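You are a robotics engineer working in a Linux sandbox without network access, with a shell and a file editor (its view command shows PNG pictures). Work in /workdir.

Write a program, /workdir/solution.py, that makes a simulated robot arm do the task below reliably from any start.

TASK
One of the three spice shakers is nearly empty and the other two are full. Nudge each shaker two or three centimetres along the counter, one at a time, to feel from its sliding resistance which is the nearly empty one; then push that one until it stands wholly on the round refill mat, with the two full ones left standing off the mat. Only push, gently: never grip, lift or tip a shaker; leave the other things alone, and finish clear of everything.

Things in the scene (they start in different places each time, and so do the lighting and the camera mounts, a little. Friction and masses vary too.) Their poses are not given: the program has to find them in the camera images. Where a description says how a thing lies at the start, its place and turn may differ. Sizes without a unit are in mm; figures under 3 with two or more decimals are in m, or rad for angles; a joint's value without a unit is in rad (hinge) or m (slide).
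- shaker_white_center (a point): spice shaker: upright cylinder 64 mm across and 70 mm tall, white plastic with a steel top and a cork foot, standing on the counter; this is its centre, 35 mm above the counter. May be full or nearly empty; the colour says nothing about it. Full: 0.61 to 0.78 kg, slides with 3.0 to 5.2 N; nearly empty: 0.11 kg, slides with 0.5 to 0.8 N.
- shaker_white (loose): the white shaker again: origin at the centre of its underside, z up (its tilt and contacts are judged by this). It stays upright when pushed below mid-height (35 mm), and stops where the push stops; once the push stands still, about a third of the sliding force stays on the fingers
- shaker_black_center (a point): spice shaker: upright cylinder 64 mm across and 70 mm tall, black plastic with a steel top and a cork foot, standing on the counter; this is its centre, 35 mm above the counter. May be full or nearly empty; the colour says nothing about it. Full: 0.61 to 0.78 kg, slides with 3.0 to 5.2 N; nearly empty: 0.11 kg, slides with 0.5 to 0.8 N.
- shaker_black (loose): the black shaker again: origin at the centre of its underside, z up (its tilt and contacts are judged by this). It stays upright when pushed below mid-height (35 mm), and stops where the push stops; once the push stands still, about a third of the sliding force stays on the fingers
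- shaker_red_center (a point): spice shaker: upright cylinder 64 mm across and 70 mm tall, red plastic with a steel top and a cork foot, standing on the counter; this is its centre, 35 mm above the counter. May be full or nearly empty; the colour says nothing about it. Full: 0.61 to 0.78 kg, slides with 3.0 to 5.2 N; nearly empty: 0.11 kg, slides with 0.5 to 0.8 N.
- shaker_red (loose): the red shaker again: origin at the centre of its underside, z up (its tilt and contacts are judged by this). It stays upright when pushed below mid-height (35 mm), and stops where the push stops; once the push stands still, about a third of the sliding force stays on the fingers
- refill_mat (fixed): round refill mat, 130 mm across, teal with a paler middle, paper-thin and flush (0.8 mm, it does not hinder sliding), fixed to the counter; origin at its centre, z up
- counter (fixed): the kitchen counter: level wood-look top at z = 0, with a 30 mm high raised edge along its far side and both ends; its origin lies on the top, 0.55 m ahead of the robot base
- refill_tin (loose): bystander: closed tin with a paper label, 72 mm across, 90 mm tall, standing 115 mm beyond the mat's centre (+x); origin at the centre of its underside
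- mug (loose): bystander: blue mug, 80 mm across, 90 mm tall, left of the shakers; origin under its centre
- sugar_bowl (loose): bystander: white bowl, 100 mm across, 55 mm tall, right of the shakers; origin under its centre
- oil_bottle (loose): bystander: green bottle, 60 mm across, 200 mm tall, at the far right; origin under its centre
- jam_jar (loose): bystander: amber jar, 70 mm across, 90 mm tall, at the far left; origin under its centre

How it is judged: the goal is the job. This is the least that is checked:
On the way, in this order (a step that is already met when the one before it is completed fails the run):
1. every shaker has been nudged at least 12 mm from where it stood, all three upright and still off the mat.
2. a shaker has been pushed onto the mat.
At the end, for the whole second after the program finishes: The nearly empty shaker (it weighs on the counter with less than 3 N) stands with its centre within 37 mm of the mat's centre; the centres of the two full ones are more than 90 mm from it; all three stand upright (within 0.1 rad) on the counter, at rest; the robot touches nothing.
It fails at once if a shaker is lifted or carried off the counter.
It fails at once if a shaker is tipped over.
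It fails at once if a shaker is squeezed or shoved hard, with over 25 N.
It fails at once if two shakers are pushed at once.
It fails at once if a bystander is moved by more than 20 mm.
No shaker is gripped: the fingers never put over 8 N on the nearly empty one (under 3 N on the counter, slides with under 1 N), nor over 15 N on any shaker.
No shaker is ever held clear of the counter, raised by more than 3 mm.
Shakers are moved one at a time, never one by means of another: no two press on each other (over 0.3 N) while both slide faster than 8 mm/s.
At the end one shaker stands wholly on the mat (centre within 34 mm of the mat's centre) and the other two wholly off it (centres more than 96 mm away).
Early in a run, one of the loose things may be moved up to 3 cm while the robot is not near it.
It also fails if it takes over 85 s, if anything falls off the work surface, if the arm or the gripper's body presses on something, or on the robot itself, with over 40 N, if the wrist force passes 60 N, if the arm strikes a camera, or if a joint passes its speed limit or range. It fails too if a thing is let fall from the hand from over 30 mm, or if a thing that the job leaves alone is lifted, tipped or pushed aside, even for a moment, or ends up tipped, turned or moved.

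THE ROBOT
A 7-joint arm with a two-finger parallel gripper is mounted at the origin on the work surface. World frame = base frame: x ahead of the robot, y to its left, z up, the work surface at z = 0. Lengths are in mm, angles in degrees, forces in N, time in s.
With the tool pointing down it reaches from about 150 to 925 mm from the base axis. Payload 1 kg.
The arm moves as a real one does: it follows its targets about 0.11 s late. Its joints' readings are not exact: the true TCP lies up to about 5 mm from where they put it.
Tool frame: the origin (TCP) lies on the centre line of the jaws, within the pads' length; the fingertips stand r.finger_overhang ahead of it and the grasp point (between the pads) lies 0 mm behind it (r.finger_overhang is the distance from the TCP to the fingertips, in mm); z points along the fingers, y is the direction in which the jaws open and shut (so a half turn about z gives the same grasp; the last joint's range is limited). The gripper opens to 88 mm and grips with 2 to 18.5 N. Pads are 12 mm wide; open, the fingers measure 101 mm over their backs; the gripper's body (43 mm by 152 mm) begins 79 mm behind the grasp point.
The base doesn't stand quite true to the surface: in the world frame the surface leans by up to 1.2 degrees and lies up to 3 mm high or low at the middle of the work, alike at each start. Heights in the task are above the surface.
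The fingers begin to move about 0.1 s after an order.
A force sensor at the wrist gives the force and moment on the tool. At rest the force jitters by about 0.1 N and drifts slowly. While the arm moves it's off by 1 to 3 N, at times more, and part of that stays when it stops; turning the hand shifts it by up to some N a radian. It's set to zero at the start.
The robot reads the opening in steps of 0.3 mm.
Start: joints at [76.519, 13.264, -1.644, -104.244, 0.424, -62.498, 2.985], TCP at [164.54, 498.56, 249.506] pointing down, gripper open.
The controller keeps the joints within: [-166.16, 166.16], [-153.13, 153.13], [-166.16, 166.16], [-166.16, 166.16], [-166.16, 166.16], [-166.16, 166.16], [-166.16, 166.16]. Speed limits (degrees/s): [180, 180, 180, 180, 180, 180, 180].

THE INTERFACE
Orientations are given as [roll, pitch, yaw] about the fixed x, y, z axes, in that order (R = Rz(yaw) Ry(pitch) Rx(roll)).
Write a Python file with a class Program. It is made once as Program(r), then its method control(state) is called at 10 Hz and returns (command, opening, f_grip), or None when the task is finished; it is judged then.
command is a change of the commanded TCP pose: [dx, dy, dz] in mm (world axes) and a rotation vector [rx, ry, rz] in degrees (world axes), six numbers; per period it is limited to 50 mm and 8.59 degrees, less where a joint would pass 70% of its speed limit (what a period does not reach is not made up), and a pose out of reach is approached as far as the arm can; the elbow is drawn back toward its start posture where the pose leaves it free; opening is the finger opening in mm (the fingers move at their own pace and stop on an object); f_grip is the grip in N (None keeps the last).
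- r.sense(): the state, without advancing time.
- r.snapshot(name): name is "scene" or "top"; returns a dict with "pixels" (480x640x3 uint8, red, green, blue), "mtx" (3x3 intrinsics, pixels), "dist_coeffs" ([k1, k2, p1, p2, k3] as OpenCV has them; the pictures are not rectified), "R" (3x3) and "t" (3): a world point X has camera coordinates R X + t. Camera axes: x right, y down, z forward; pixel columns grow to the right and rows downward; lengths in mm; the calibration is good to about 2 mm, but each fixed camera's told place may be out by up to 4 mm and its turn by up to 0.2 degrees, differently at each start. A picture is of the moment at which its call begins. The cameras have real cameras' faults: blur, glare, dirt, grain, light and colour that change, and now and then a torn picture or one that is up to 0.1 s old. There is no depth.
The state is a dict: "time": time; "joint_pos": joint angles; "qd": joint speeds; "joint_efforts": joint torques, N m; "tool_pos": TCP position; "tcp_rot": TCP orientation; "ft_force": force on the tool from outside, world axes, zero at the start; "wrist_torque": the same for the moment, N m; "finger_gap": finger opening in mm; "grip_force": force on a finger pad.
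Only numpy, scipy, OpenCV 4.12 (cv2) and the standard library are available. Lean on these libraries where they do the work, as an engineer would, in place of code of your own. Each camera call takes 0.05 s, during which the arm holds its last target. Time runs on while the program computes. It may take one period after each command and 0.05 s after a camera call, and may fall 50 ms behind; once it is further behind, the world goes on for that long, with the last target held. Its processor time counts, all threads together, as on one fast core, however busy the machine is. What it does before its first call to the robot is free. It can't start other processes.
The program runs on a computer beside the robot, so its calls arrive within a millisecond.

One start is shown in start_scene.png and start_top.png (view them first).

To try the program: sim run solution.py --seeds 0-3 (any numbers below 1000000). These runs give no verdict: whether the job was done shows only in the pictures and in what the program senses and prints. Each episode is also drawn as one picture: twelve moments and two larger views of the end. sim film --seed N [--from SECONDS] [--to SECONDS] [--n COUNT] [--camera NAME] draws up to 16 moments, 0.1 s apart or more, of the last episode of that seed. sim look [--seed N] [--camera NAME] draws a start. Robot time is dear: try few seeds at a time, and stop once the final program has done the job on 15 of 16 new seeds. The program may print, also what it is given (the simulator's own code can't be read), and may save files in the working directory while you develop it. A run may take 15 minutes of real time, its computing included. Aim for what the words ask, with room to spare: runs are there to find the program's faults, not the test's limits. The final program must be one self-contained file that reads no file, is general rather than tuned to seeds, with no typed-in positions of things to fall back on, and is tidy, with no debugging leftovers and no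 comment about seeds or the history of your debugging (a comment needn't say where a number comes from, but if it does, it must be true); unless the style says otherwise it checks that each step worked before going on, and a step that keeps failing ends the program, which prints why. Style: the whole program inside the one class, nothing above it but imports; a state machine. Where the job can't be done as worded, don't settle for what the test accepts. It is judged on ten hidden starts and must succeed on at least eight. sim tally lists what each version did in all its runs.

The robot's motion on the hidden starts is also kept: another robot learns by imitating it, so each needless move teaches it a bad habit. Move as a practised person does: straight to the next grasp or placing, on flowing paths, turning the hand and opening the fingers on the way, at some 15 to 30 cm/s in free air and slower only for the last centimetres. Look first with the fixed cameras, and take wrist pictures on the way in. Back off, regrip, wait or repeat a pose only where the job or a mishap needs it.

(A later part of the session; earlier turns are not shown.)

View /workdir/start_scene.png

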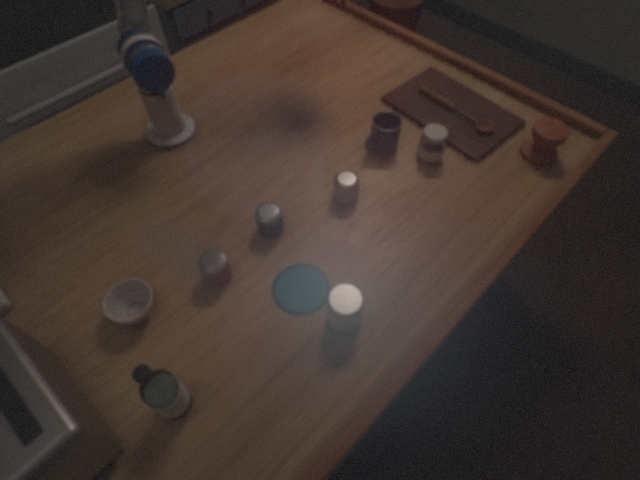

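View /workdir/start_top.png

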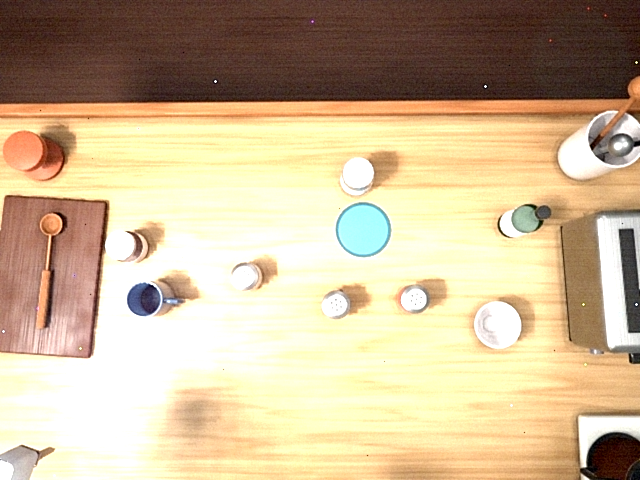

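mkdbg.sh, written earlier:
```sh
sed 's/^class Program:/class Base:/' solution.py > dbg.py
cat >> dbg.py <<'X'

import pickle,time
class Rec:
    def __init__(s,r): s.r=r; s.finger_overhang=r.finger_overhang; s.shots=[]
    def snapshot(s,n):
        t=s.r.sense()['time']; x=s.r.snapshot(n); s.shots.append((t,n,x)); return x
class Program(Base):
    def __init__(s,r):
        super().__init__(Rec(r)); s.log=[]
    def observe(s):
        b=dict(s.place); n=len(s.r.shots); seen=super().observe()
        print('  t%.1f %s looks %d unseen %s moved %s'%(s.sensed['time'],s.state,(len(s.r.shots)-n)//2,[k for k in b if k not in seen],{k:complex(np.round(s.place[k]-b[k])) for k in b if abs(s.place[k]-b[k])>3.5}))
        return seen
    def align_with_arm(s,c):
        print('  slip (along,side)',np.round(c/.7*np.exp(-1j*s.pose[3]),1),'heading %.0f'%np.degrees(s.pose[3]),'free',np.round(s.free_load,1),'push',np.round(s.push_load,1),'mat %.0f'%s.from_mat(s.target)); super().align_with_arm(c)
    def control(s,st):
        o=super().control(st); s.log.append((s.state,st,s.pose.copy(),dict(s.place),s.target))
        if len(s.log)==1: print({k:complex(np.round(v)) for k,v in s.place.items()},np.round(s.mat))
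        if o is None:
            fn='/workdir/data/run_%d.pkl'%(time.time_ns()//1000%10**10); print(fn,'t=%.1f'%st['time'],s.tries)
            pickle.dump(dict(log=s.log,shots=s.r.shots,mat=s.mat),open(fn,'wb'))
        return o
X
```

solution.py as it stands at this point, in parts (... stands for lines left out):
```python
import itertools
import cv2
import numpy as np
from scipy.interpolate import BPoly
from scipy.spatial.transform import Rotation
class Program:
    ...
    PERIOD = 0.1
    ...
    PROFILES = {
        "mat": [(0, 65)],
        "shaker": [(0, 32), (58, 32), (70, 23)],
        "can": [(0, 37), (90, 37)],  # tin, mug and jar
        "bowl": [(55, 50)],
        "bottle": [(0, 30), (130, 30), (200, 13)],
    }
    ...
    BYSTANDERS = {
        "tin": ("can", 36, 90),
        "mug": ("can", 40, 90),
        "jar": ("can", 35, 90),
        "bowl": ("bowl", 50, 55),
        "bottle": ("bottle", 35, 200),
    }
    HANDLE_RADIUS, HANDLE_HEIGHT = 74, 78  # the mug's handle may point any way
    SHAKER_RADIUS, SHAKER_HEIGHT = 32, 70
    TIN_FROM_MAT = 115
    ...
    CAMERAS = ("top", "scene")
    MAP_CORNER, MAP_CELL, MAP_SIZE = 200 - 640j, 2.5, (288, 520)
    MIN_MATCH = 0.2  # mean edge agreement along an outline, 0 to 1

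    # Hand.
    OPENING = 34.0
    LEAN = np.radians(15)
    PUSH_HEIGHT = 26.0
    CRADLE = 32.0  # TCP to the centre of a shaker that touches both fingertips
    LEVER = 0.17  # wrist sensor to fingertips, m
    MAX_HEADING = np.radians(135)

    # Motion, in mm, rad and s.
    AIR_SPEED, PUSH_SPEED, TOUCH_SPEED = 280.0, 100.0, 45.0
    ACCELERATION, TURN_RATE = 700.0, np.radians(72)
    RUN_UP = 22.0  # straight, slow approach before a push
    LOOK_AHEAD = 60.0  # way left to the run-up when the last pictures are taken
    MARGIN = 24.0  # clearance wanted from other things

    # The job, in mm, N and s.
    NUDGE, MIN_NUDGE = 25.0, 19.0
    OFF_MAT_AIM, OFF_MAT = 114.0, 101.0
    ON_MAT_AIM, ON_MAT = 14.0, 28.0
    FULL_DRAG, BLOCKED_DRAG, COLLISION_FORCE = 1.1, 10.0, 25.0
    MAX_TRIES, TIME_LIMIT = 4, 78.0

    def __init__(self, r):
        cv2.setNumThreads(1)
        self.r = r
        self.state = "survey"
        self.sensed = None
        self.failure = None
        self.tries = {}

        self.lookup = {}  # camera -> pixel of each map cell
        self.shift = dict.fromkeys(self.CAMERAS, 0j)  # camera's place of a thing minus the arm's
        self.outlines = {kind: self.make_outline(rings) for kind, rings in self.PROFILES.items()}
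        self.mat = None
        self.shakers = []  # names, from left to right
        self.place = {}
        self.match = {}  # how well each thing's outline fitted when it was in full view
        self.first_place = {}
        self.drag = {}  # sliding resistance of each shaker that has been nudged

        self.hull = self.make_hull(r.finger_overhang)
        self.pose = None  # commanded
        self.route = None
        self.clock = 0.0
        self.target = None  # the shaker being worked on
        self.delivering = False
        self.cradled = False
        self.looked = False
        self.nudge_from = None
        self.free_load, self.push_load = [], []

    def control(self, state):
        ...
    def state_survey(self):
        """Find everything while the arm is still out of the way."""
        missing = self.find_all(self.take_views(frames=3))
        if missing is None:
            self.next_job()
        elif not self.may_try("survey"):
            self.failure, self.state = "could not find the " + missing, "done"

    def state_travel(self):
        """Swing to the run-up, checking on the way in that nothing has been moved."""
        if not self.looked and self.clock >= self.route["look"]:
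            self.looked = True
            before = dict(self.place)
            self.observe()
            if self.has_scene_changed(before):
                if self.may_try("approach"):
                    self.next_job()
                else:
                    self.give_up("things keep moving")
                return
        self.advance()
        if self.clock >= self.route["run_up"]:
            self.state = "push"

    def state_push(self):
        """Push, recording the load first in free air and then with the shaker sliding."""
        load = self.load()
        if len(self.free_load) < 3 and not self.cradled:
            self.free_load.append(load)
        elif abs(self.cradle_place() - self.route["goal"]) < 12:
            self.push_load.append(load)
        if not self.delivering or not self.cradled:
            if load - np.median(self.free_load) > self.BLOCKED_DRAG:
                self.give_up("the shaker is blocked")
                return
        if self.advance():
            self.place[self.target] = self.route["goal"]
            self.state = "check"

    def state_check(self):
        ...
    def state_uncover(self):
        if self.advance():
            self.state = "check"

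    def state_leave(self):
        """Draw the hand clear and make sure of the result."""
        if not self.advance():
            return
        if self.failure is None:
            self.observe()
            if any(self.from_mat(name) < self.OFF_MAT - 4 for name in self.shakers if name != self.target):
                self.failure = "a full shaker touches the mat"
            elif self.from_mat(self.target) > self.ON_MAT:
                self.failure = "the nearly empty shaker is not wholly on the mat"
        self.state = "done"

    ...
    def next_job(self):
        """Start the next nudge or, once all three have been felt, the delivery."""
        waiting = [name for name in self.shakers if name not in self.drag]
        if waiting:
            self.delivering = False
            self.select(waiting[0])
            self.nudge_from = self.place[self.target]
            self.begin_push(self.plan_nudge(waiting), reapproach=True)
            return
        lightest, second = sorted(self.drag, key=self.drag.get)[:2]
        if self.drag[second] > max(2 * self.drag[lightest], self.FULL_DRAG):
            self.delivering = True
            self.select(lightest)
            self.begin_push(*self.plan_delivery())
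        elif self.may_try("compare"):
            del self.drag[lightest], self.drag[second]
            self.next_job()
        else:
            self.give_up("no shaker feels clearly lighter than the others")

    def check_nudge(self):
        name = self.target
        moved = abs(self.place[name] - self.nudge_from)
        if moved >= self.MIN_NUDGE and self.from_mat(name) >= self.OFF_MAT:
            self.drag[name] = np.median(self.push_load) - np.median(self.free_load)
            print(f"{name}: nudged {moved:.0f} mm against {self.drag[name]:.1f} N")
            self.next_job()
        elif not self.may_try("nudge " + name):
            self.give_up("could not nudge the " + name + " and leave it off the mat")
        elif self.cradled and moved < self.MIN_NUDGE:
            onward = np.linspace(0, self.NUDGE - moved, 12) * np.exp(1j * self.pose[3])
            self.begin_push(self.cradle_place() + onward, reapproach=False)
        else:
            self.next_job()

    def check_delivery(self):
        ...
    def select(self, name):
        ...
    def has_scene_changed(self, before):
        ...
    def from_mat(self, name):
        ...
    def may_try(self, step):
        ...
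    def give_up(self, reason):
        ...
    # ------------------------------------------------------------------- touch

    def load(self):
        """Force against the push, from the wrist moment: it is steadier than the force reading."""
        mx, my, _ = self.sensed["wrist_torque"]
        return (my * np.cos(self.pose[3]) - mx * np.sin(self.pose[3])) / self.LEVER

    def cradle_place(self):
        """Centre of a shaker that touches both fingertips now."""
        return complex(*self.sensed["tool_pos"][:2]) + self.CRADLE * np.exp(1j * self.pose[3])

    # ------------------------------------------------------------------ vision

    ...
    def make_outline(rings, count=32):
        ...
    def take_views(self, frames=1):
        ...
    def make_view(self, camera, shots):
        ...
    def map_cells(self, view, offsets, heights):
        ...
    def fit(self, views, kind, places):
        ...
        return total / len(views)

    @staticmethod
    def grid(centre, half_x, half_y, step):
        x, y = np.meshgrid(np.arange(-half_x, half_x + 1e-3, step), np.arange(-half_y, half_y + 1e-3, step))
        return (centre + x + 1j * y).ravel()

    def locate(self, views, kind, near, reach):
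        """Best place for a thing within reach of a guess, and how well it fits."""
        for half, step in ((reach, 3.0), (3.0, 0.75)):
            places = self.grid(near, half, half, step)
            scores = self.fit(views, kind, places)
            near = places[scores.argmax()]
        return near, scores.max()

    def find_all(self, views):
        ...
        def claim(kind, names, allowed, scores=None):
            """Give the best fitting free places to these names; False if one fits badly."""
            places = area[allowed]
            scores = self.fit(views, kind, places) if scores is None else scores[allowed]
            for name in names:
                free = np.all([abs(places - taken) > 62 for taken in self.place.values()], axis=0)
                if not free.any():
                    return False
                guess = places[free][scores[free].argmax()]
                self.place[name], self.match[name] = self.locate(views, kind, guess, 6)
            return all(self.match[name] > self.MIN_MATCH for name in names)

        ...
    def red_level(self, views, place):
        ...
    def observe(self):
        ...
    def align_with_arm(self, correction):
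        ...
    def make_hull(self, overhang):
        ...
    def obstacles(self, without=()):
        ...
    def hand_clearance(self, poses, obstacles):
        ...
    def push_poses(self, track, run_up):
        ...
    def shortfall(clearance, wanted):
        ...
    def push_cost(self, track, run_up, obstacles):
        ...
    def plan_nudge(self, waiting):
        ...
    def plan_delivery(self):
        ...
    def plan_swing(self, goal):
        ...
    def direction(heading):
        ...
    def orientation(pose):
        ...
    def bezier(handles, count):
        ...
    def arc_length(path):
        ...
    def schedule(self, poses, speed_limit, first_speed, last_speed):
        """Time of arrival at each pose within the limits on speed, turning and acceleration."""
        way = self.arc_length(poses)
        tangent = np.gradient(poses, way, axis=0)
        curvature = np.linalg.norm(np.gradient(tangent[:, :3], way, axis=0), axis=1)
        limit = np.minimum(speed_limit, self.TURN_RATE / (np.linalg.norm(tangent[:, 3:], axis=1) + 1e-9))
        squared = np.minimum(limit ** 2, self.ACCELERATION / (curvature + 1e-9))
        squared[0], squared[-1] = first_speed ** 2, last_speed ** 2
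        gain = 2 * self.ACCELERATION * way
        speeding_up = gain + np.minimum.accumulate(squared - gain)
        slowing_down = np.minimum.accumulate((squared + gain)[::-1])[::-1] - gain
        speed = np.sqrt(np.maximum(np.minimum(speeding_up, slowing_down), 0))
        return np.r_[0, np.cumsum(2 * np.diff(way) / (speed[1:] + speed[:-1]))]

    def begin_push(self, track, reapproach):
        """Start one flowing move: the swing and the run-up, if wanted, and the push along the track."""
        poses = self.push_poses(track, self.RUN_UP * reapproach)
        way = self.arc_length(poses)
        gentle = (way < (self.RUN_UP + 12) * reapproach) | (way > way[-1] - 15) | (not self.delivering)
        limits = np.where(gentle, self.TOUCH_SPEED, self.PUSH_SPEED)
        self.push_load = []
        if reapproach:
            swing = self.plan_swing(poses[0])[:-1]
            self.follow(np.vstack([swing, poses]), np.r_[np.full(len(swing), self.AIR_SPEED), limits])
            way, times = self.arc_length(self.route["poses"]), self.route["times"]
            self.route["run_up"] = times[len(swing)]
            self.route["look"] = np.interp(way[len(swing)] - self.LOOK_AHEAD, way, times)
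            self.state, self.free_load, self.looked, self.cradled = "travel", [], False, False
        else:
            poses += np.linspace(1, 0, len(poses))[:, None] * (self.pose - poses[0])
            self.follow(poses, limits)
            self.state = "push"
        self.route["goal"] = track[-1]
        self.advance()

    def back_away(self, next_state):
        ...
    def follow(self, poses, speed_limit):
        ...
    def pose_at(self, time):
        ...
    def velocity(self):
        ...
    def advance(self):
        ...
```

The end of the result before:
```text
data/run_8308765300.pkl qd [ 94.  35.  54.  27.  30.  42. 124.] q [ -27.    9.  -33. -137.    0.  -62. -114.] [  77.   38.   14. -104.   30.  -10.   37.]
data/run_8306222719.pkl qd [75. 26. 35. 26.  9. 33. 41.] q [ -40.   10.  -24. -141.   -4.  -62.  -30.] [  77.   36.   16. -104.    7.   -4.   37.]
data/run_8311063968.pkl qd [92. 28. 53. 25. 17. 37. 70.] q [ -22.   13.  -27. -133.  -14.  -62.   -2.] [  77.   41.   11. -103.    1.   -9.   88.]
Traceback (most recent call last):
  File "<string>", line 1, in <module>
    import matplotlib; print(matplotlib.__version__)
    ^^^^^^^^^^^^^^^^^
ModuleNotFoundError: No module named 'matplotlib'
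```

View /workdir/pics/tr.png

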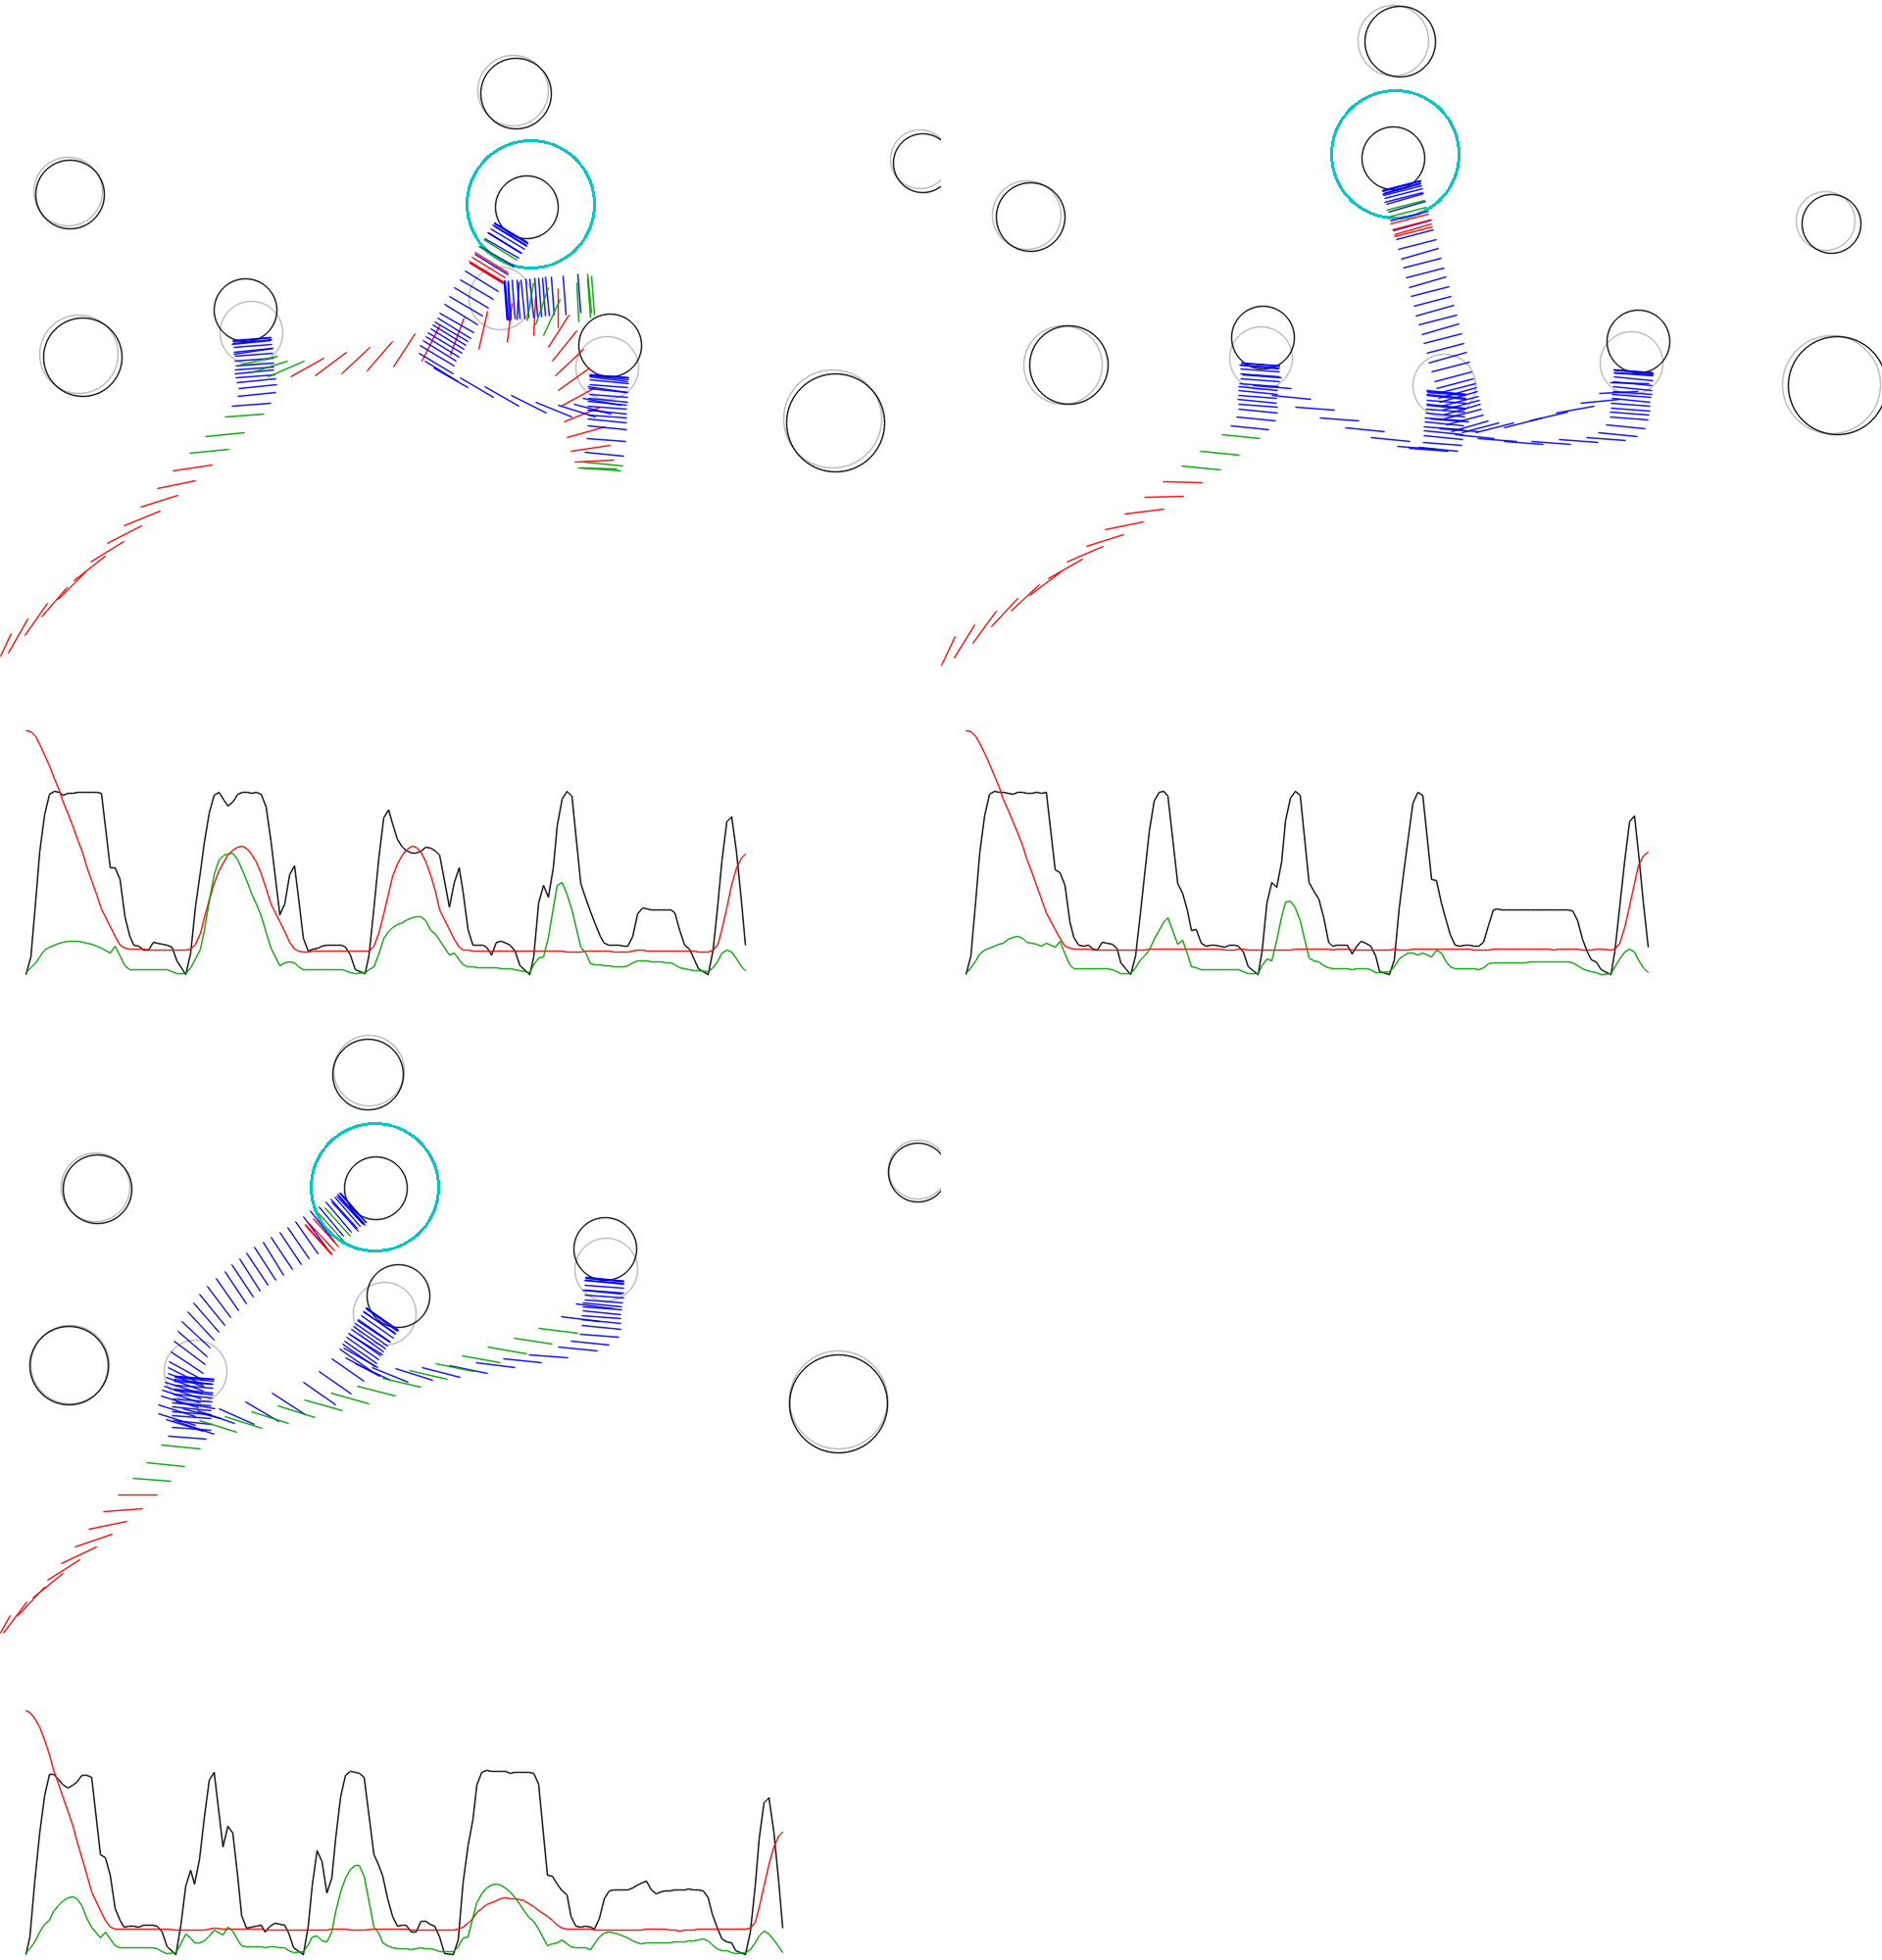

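```bash
cd /workdir; python3 - <<'E'
s=open('solution.py').read()
def rep(a,b):
    global s
    assert s.count(a)==1,a
    s=s.replace(a,b)
rep('CRADLE = 32.0','CRADLE = 34.0')
rep('1.1, 10.0, 25.0','1.1, 8.0, 25.0')
rep("        self.free_load, self.push_load = [], []\n","        self.loads = []  # from the start of the run-up on\n")
rep('''                if self.may_try("approach"):
                    self.next_job()
                else:
                    self.give_up("things keep moving")
                return
''','''                self.next_job()
                self.looked = True
                return
''')
rep('''        load = self.load()
        if len(self.free_load) < 3 and not self.cradled:
            self.free_load.append(load)
        elif abs(self.cradle_place() - self.route["goal"]) < 12:
            self.push_load.append(load)
        if not self.delivering or not self.cradled:
            if load - np.median(self.free_load) > self.BLOCKED_DRAG:
                self.give_up("the shaker is blocked")
                return
        if self.advance():
''','''        self.loads.append(self.load())
        if self.felt_drag(samples=1) > self.BLOCKED_DRAG:
            self.give_up("the shaker is blocked")
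        elif self.advance():
''')
rep('np.median(self.push_load) - np.median(self.free_load)','self.felt_drag(samples=4)')
rep('''    def cradle_place(self):''','''    def felt_drag(self, samples):
        """The latest load above that of the run-up, which takes out the sensor's offset."""
        return np.median(self.loads[-samples:]) - np.median(self.loads[:3])

    def cradle_place(self):''')
rep("        self.push_load = []\n","")
rep('self.state, self.free_load, self.looked','self.state, self.loads, self.looked')
rep('''        if self.advance():
            self.state = "check"

    def state_leave''','''        """Take the hand out of the cameras' way and search more widely for the shaker."""
        if self.advance():
            places = self.grid(self.place[self.target], 280, 280, 7.0)
            others = [place for name, place in self.place.items() if name != self.target]
            places = places[self.is_free(places, others)]
            self.place[self.target] = places[self.fit(self.take_views(), "shaker", places).argmax()]
            self.state = "check"

    def state_leave''')
rep('''np.all([abs(places - taken) > 62 for taken in self.place.values()], axis=0)''','self.is_free(places, self.place.values())')
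rep('''    def locate(self''','''    def is_free(self, places, taken):
        return np.all([abs(places - place) > 2 * self.SHAKER_RADIUS - 2 for place in taken], axis=0)

    def locate(self''')
rep('''[name for name in self.shakers if name not in self.drag]''','''[name for name in self.shakers if self.needs_nudge(name)]''')
rep('''    def check_nudge(self):''','''    def needs_nudge(self, name):
        if self.delivering and name == self.target:
            return False
        return name not in self.drag or self.from_mat(name) < self.OFF_MAT

    def check_nudge(self):''')
rep('114.0, 101.0','114.0, 99.0')
rep('''if moved >= self.MIN_NUDGE and self.from_mat(name) >= self.OFF_MAT:''','''if moved >= self.MIN_NUDGE and self.from_mat(name) >= self.OFF_MAT + 3:''')
rep('self.from_mat(name) < self.OFF_MAT - 4 for','self.from_mat(name) < self.OFF_MAT for')
rep('''        limit = np.minimum(speed_limit, self.TURN_RATE / (np.linalg.norm(tangent[:, 3:], axis=1) + 1e-9))
''','''        # The wrist has to undo the turning of the base as well as turn the hand.
        base_turn = np.gradient(np.arctan2(poses[:, 1], poses[:, 0]), way)
        turn = np.maximum(np.linalg.norm(tangent[:, 3:], axis=1), 0.85 * abs(tangent[:, 3] - base_turn))
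        limit = np.minimum(speed_limit, self.TURN_RATE / (turn + 1e-9))
''')
open('solution.py','w').write(s)
E
python3 - <<'E'
s=open('/workdir/mkdbg.sh').read()
s=s.replace("'free',np.round(s.free_load,1),'push',np.round(s.push_load,1),","'err',np.round(s.sensed['tool_pos']-s.pose[:3],1),round(s.sensed['tcp_rot'][2]-np.degrees(s.pose[3]),1),'loads',' '.join('%.1f'%x for x in (np.array(s.loads)-np.median(s.loads[:3]))[:16]),")
s=s.replace("        print('  t%.1f %s looks","        if len(seen)<8 or len(s.r.shots)-n>2 or any(abs(s.place[k]-b[k])>3.5 for k in b): print('  t%.1f %s looks")
open('/workdir/mkdbg.sh','w').write(s)
E
sh mkdbg.sh; sim run dbg.py --seeds 1,2,3,8,9,11
```

```text
seed 1: ran (21.55 s, 0.15 s of it while the program computed)
  peaks (forces smoothed over 0.04 s; joint_speed as a share of its limit): {'wrist_N': 3.23, 'joint_speed': 0.7}
  printed:
    {'tin': (771+61j), 'bowl': (456-438j), 'mug': (488+378j), 'jar': (675+437j), 'left shaker': (448+220j), 'middle shaker': (449+65j), 'right shaker': (456-158j), 'bottle': (610-374j)} (656+65j)
      t3.6 check looks 1 unseen [] moved {'left shaker': (-2+4j)}
      slip (along,side) (2.5-3.3j) heading -5 err [-0.1  0.2 -0. ] 0.0 loads 0.0 -0.0 0.0 0.0 -0.0 0.0 2.1 1.7 1.6 1.6 1.6 1.5 mat 241
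    left shaker: nudged 23 mm against 1.6 N
      slip (along,side) (-0.7-1.5j) heading -5 err [-0.1  0.1 -0.1] 0.0 loads -0.1 0.0 0.1 0.0 0.0 0.1 2.2 2.2 2.1 2.2 2.1 1.9 mat 181
    middle shaker: nudged 26 mm against 2.1 N
      t9.7 check looks 1 unseen [] moved {'right shaker': (5+9j)}
      slip (along,side) (2.1+8.5j) heading 45 err [ 0.7 16.5 -0.7] -3.0 loads 0.0 -0.0 0.0 0.4 0.3 0.3 0.4 0.3 0.4 0.3 0.3 0.3 mat 264
    right shaker: nudged 35 mm against 0.3 N
      t13.2 check looks 1 unseen ['right shaker'] moved {}
    right shaker: pushed to 22 mm from the mat's centre
      t16.4 travel looks 1 unseen ['mug'] moved {}
      t18.1 check looks 2 unseen [] moved {'right shaker': (-2+20j)}
      slip (along,side) (3.7+2.6j) heading -86 err [ 0.6 16.7 -0.9] -3.0 loads 0.0 -0.1 0.0 0.1 0.1 0.1 0.1 0.0 0.0 0.1 0.3 mat 20
    right shaker: pushed to 20 mm from the mat's centre
      t18.6 check looks 2 unseen [] moved {'right shaker': (-2+19j)}
      slip (along,side) (1.9+1.7j) heading -84 err [ 0.4 17.1 -0.9] -3.4 loads 0.0 -0.1 0.0 0.1 0.1 0.1 0.1 0.0 0.0 0.1 0.3 0.2 0.3 mat 19
    right shaker: pushed to 19 mm from the mat's centre
      t19.1 check looks 2 unseen [] moved {'right shaker': (-2+18j)}
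      slip (along,side) (1.7+2.8j) heading -85 err [ 0.7 16.6 -1.3] -3.2 loads 0.0 -0.1 0.0 0.1 0.1 0.1 0.1 0.0 0.0 0.1 0.3 0.2 0.3 0.2 0.1 0.1 mat 18
    right shaker: pushed to 18 mm from the mat's centre
    Stopped: could not centre the shaker on the mat
    /workdir/data/run_8451050876.pkl t=20.2 {'see right shaker': 1, 'deliver': 4}
seed 2: ran (13.65 s, 0.15 s of it while the program computed)
  peaks (forces smoothed over 0.04 s; joint_speed as a share of its limit): {'wrist_N': 5.17, 'joint_speed': 0.7}
  printed:
    {'tin': (764-38j), 'bowl': (460-344j), 'mug': (513+358j), 'jar': (616+368j), 'left shaker': (414+256j), 'middle shaker': (462+62j), 'right shaker': (531-129j), 'bottle': (621-428j)} (648-41j)
      t3.5 check looks 1 unseen [] moved {'left shaker': (1+5j)}
      slip (along,side) (-0.3-5j) heading -5 err [-0.   0.3 -0.1] 0.0 loads 0.0 -0.0 0.0 0.1 0.0 2.7 2.6 2.4 2.4 2.3 2.5 2.2 mat 365
    left shaker: nudged 26 mm against 2.3 N
      slip (along,side) (-0.7-2.1j) heading -5 err [-0.1  0.2 -0.1] 0.0 loads -0.1 0.0 0.0 -0.0 -0.0 1.5 2.4 2.4 2.2 2.3 2.2 2.0 mat 191
    middle shaker: nudged 26 mm against 2.2 N
      t9.4 check looks 1 unseen [] moved {'right shaker': (4+1j)}
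      slip (along,side) (-2.6+4.5j) heading 35 err [-0.2  2.9 -0.1] -0.5 loads -0.1 0.0 0.0 -0.0 0.0 0.0 0.4 0.4 0.4 0.4 0.3 0.3 mat 118
    right shaker: nudged 29 mm against 0.3 N
      t11.2 check looks 1 unseen [] moved {'right shaker': (2+6j)}
      slip (along,side) (-4-1j) heading 38 err [-0.3  2.7 -0.2] -0.5 loads -0.1 0.0 0.0 -0.0 0.0 0.0 0.4 0.4 0.4 0.4 0.3 0.3 0.5 0.6 0.4 0.5 mat 6
    right shaker: pushed to 6 mm from the mat's centre
      t12.2 leave looks 1 unseen [] moved {'right shaker': (-3-3j)}
    Done: the nearly empty shaker is on the mat.
    /workdir/data/run_8430073294.pkl t=12.2 {}
seed 3: ran (16.73 s, 0.13 s of it while the program computed)
  peaks (forces smoothed over 0.04 s; joint_speed as a share of its limit): {'wrist_N': 3.93, 'joint_speed': 0.67}
  printed:
    {'tin': (715-26j), 'bowl': (502-395j), 'mug': (456+371j), 'jar': (633+372j), 'left shaker': (481+122j), 'middle shaker': (428-42j), 'right shaker': (490-158j), 'bottle': (640-406j)} (598-25j)
      t3.9 check looks 1 unseen [] moved {'left shaker': (1+4j)}
      slip (along,side) (-0.4-3.9j) heading -5 err [-0.  -0.1  0. ] -0.0 loads 0.0 -0.0 0.1 -0.0 -0.0 0.5 0.3 0.3 0.3 0.3 0.3 0.3 mat 174
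    left shaker: nudged 26 mm against 0.3 N
      t6.6 check looks 1 unseen [] moved {'middle shaker': (4-3j)}
      slip (along,side) (-4+2.8j) heading -5 err [-0.   0.2 -0. ] 0.0 loads 0.1 -0.1 0.0 -0.0 0.0 1.4 1.9 1.8 1.8 1.9 1.8 1.6 mat 143
    middle shaker: nudged 29 mm against 1.8 N
      slip (along,side) (-0.1-0.6j) heading -5 err [-0.2  0.1 -0.1] 0.0 loads -0.1 0.1 0.0 0.1 0.1 2.3 2.3 2.0 2.0 2.1 1.9 mat 158
    right shaker: nudged 25 mm against 2.0 N
      slip (along,side) (-1.3+0.7j) heading -58 err [-0.1 -0.1 -0.3] 0.1 loads 0.0 -0.0 0.0 0.0 0.1 0.1 0.3 0.4 0.4 0.4 0.4 0.3 0.3 0.3 0.3 0.3 mat 2
    left shaker: pushed to 2 mm from the mat's centre
    Done: the nearly empty shaker is on the mat.
    /workdir/data/run_8434585471.pkl t=15.3 {}
seed 8: ran (22.95 s, 0.15 s of it while the program computed)
  peaks (forces smoothed over 0.04 s; joint_speed as a share of its limit): {'wrist_N': 2.91, 'joint_speed': 0.69}
  printed:
    {'tin': (737+83j), 'bowl': (463-377j), 'mug': (524+395j), 'jar': (637+368j), 'left shaker': (456+214j), 'middle shaker': (436-66j), 'right shaker': (398-237j), 'bottle': (671-394j)} (623+89j)
      t2.0 travel looks 1 unseen [] moved {'mug': (4-2j), 'jar': (-8+4j)}
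      t3.6 check looks 1 unseen [] moved {'left shaker': (5-5j)}
      slip (along,side) (-5.8+4.7j) heading -5 err [-0.1 -0.1 -0. ] -0.0 loads 0.0 -0.0 0.0 -0.1 -0.1 -0.0 0.0 1.7 1.6 1.6 1.6 1.4 mat 181
    left shaker: nudged 31 mm against 1.6 N
      t5.8 travel looks 1 unseen [] moved {'jar': (7+2j), 'left shaker': (-6+5j)}
      t7.5 check looks 2 unseen [] moved {'middle shaker': (4+18j)}
      slip (along,side) (-6.3+0.8j) heading 65 err [ 0.3 12.6 -2.4] -2.5 loads -0.0 0.0 1.8 1.6 1.6 1.8 1.7 1.8 1.8 1.8 1.6 mat 207
    middle shaker: nudged 43 mm against 1.8 N
      t9.2 travel looks 1 unseen [] moved {'right shaker': (6-2j)}
      t11.1 check looks 1 unseen [] moved {'jar': (-6+0j), 'right shaker': (2+9j)}
      slip (along,side) (2.6+2.8j) heading 55 err [ 1.5 12.7 -2.1] -2.5 loads -0.1 0.0 0.0 0.3 0.4 0.4 0.3 0.3 0.3 0.3 0.3 0.2 mat 360
    right shaker: nudged 34 mm against 0.3 N
      t15.6 check looks 1 unseen ['right shaker'] moved {'jar': (4-2j)}
      t16.8 check looks 1 unseen [] moved {'right shaker': (-3+3j)}
    right shaker: pushed to 17 mm from the mat's centre
      t19.1 travel looks 1 unseen ['mug', 'jar'] moved {}
      t20.6 check looks 1 unseen [] moved {'jar': (-4+4j), 'right shaker': (-2+9j)}
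      slip (along,side) (-3.2+3.5j) heading -80 err [ 1.4 12.8 -2.1] -2.6 loads -0.1 0.0 0.1 0.1 0.1 0.0 0.2 0.1 -0.0 0.4 mat 9
    right shaker: pushed to 9 mm from the mat's centre
      t21.6 leave looks 1 unseen ['mug', 'jar'] moved {'right shaker': (-3+8j)}
    Done: the nearly empty shaker is on the mat.
    /workdir/data/run_8450754616.pkl t=21.6 {'see right shaker': 1, 'deliver': 1}
seed 9: ran (13.92 s, 0.12 s of it while the program computed)
  peaks (forces smoothed over 0.04 s; joint_speed as a share of its limit): {'wrist_N': 3.14, 'joint_speed': 0.67}
  printed:
    {'tin': (787-43j), 'bowl': (502-346j), 'mug': (492+378j), 'jar': (661+409j), 'left shaker': (463+208j), 'middle shaker': (456+24j), 'right shaker': (531-169j), 'bottle': (653-434j)} (675-53j)
      t3.6 check looks 1 unseen [] moved {'left shaker': (1+6j)}
      slip (along,side) (-0.4-6.2j) heading -5 err [-0.1 -0.1 -0. ] -0.0 loads 0.0 -0.0 0.1 0.1 0.1 2.0 1.8 1.7 1.7 1.7 1.6 mat 323
    left shaker: nudged 26 mm against 1.7 N
      slip (along,side) (-2.2-1.5j) heading -5 err [-0.   0.2 -0.1] 0.0 loads -0.0 0.0 0.0 0.1 0.1 2.0 1.8 1.7 1.8 1.9 1.7 1.6 mat 206
    middle shaker: nudged 27 mm against 1.8 N
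      slip (along,side) (-2.6-0.9j) heading 35 err [-0.1  0.7 -0. ] -0.1 loads 0.0 -0.0 0.0 -0.0 -0.0 0.0 0.3 0.3 0.2 0.2 0.3 0.2 mat 157
    right shaker: nudged 28 mm against 0.2 N
      slip (along,side) (1.9-0.9j) heading 39 err [-0.2  0.6 -0. ] -0.2 loads 0.0 -0.0 0.0 -0.0 -0.0 0.0 0.3 0.3 0.2 0.2 0.3 0.2 0.4 0.4 0.4 0.3 mat 2
    right shaker: pushed to 2 mm from the mat's centre
    Done: the nearly empty shaker is on the mat.
    /workdir/data/run_8460449069.pkl t=12.5 {}
seed 11: ran (15.03 s, 0.13 s of it while the program computed)
  peaks (forces smoothed over 0.04 s; joint_speed as a share of its limit): {'wrist_N': 2.72, 'joint_speed': 0.57}
  printed:
    {'tin': (725-41j), 'bowl': (476-432j), 'mug': (494+404j), 'jar': (615+415j), 'left shaker': (555+234j), 'middle shaker': (514+18j), 'right shaker': (490-168j), 'bottle': (595-454j)} (613-47j)
      t2.2 travel looks 1 unseen [] moved {'tin': (2-4j)}
      t3.8 check looks 1 unseen [] moved {'jar': (-3-4j), 'left shaker': (-4+4j)}
      slip (along,side) (3.1-3.8j) heading 5 err [-0.3  0.2 -0.2] 0.0 loads 0.1 0.0 -0.0 0.0 0.1 0.1 0.1 2.1 1.9 1.8 2.0 1.8 mat 290
    left shaker: nudged 22 mm against 1.9 N
      t5.5 travel looks 1 unseen [] moved {'tin': (-1+4j), 'jar': (2+6j)}
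      t7.3 check looks 1 unseen ['right shaker'] moved {'tin': (4-4j)}
      slip (along,side) (-1.5+0.5j) heading 45 err [0. 0. 0.] -0.0 loads -0.2 0.0 0.1 0.1 -0.0 0.0 1.8 1.7 1.7 1.6 1.5 1.5 mat 115
    middle shaker: nudged 27 mm against 1.6 N
      t8.9 travel looks 1 unseen ['right shaker'] moved {'tin': (-4+4j)}
      slip (along,side) (-1.5+2.6j) heading 45 err [0.1 0.  0.1] 0.0 loads 0.0 0.0 -0.0 -0.1 -0.0 0.0 0.3 0.3 0.2 0.3 0.2 0.2 mat 145
    right shaker: nudged 27 mm against 0.2 N
      t12.6 check looks 1 unseen [] moved {'tin': (4-3j)}
      slip (along,side) (-0.7-1.3j) heading 45 err [-0.3 -0.7  0. ] -0.0 loads 0.0 0.0 -0.0 -0.1 -0.0 0.0 0.3 0.3 0.2 0.3 0.2 0.2 0.5 0.5 0.3 0.3 mat 1
    right shaker: pushed to 1 mm from the mat's centre
      t13.6 leave looks 1 unseen [] moved {'right shaker': (-3-2j)}
    Done: the nearly empty shaker is on the mat.
    /workdir/data/run_8466219757.pkl t=13.6 {}
seed 1 drawn, picture: /workdir/pics/film_22_1.png
seed 2 drawn, picture: /workdir/pics/film_22_2.png
seed 3 drawn, picture: /workdir/pics/film_22_3.png
seed 8 drawn, picture: /workdir/pics/film_22_8.png
seed 9 drawn, picture: /workdir/pics/film_22_9.png
seed 11 drawn, picture: /workdir/pics/film_22_11.png
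6 run
```

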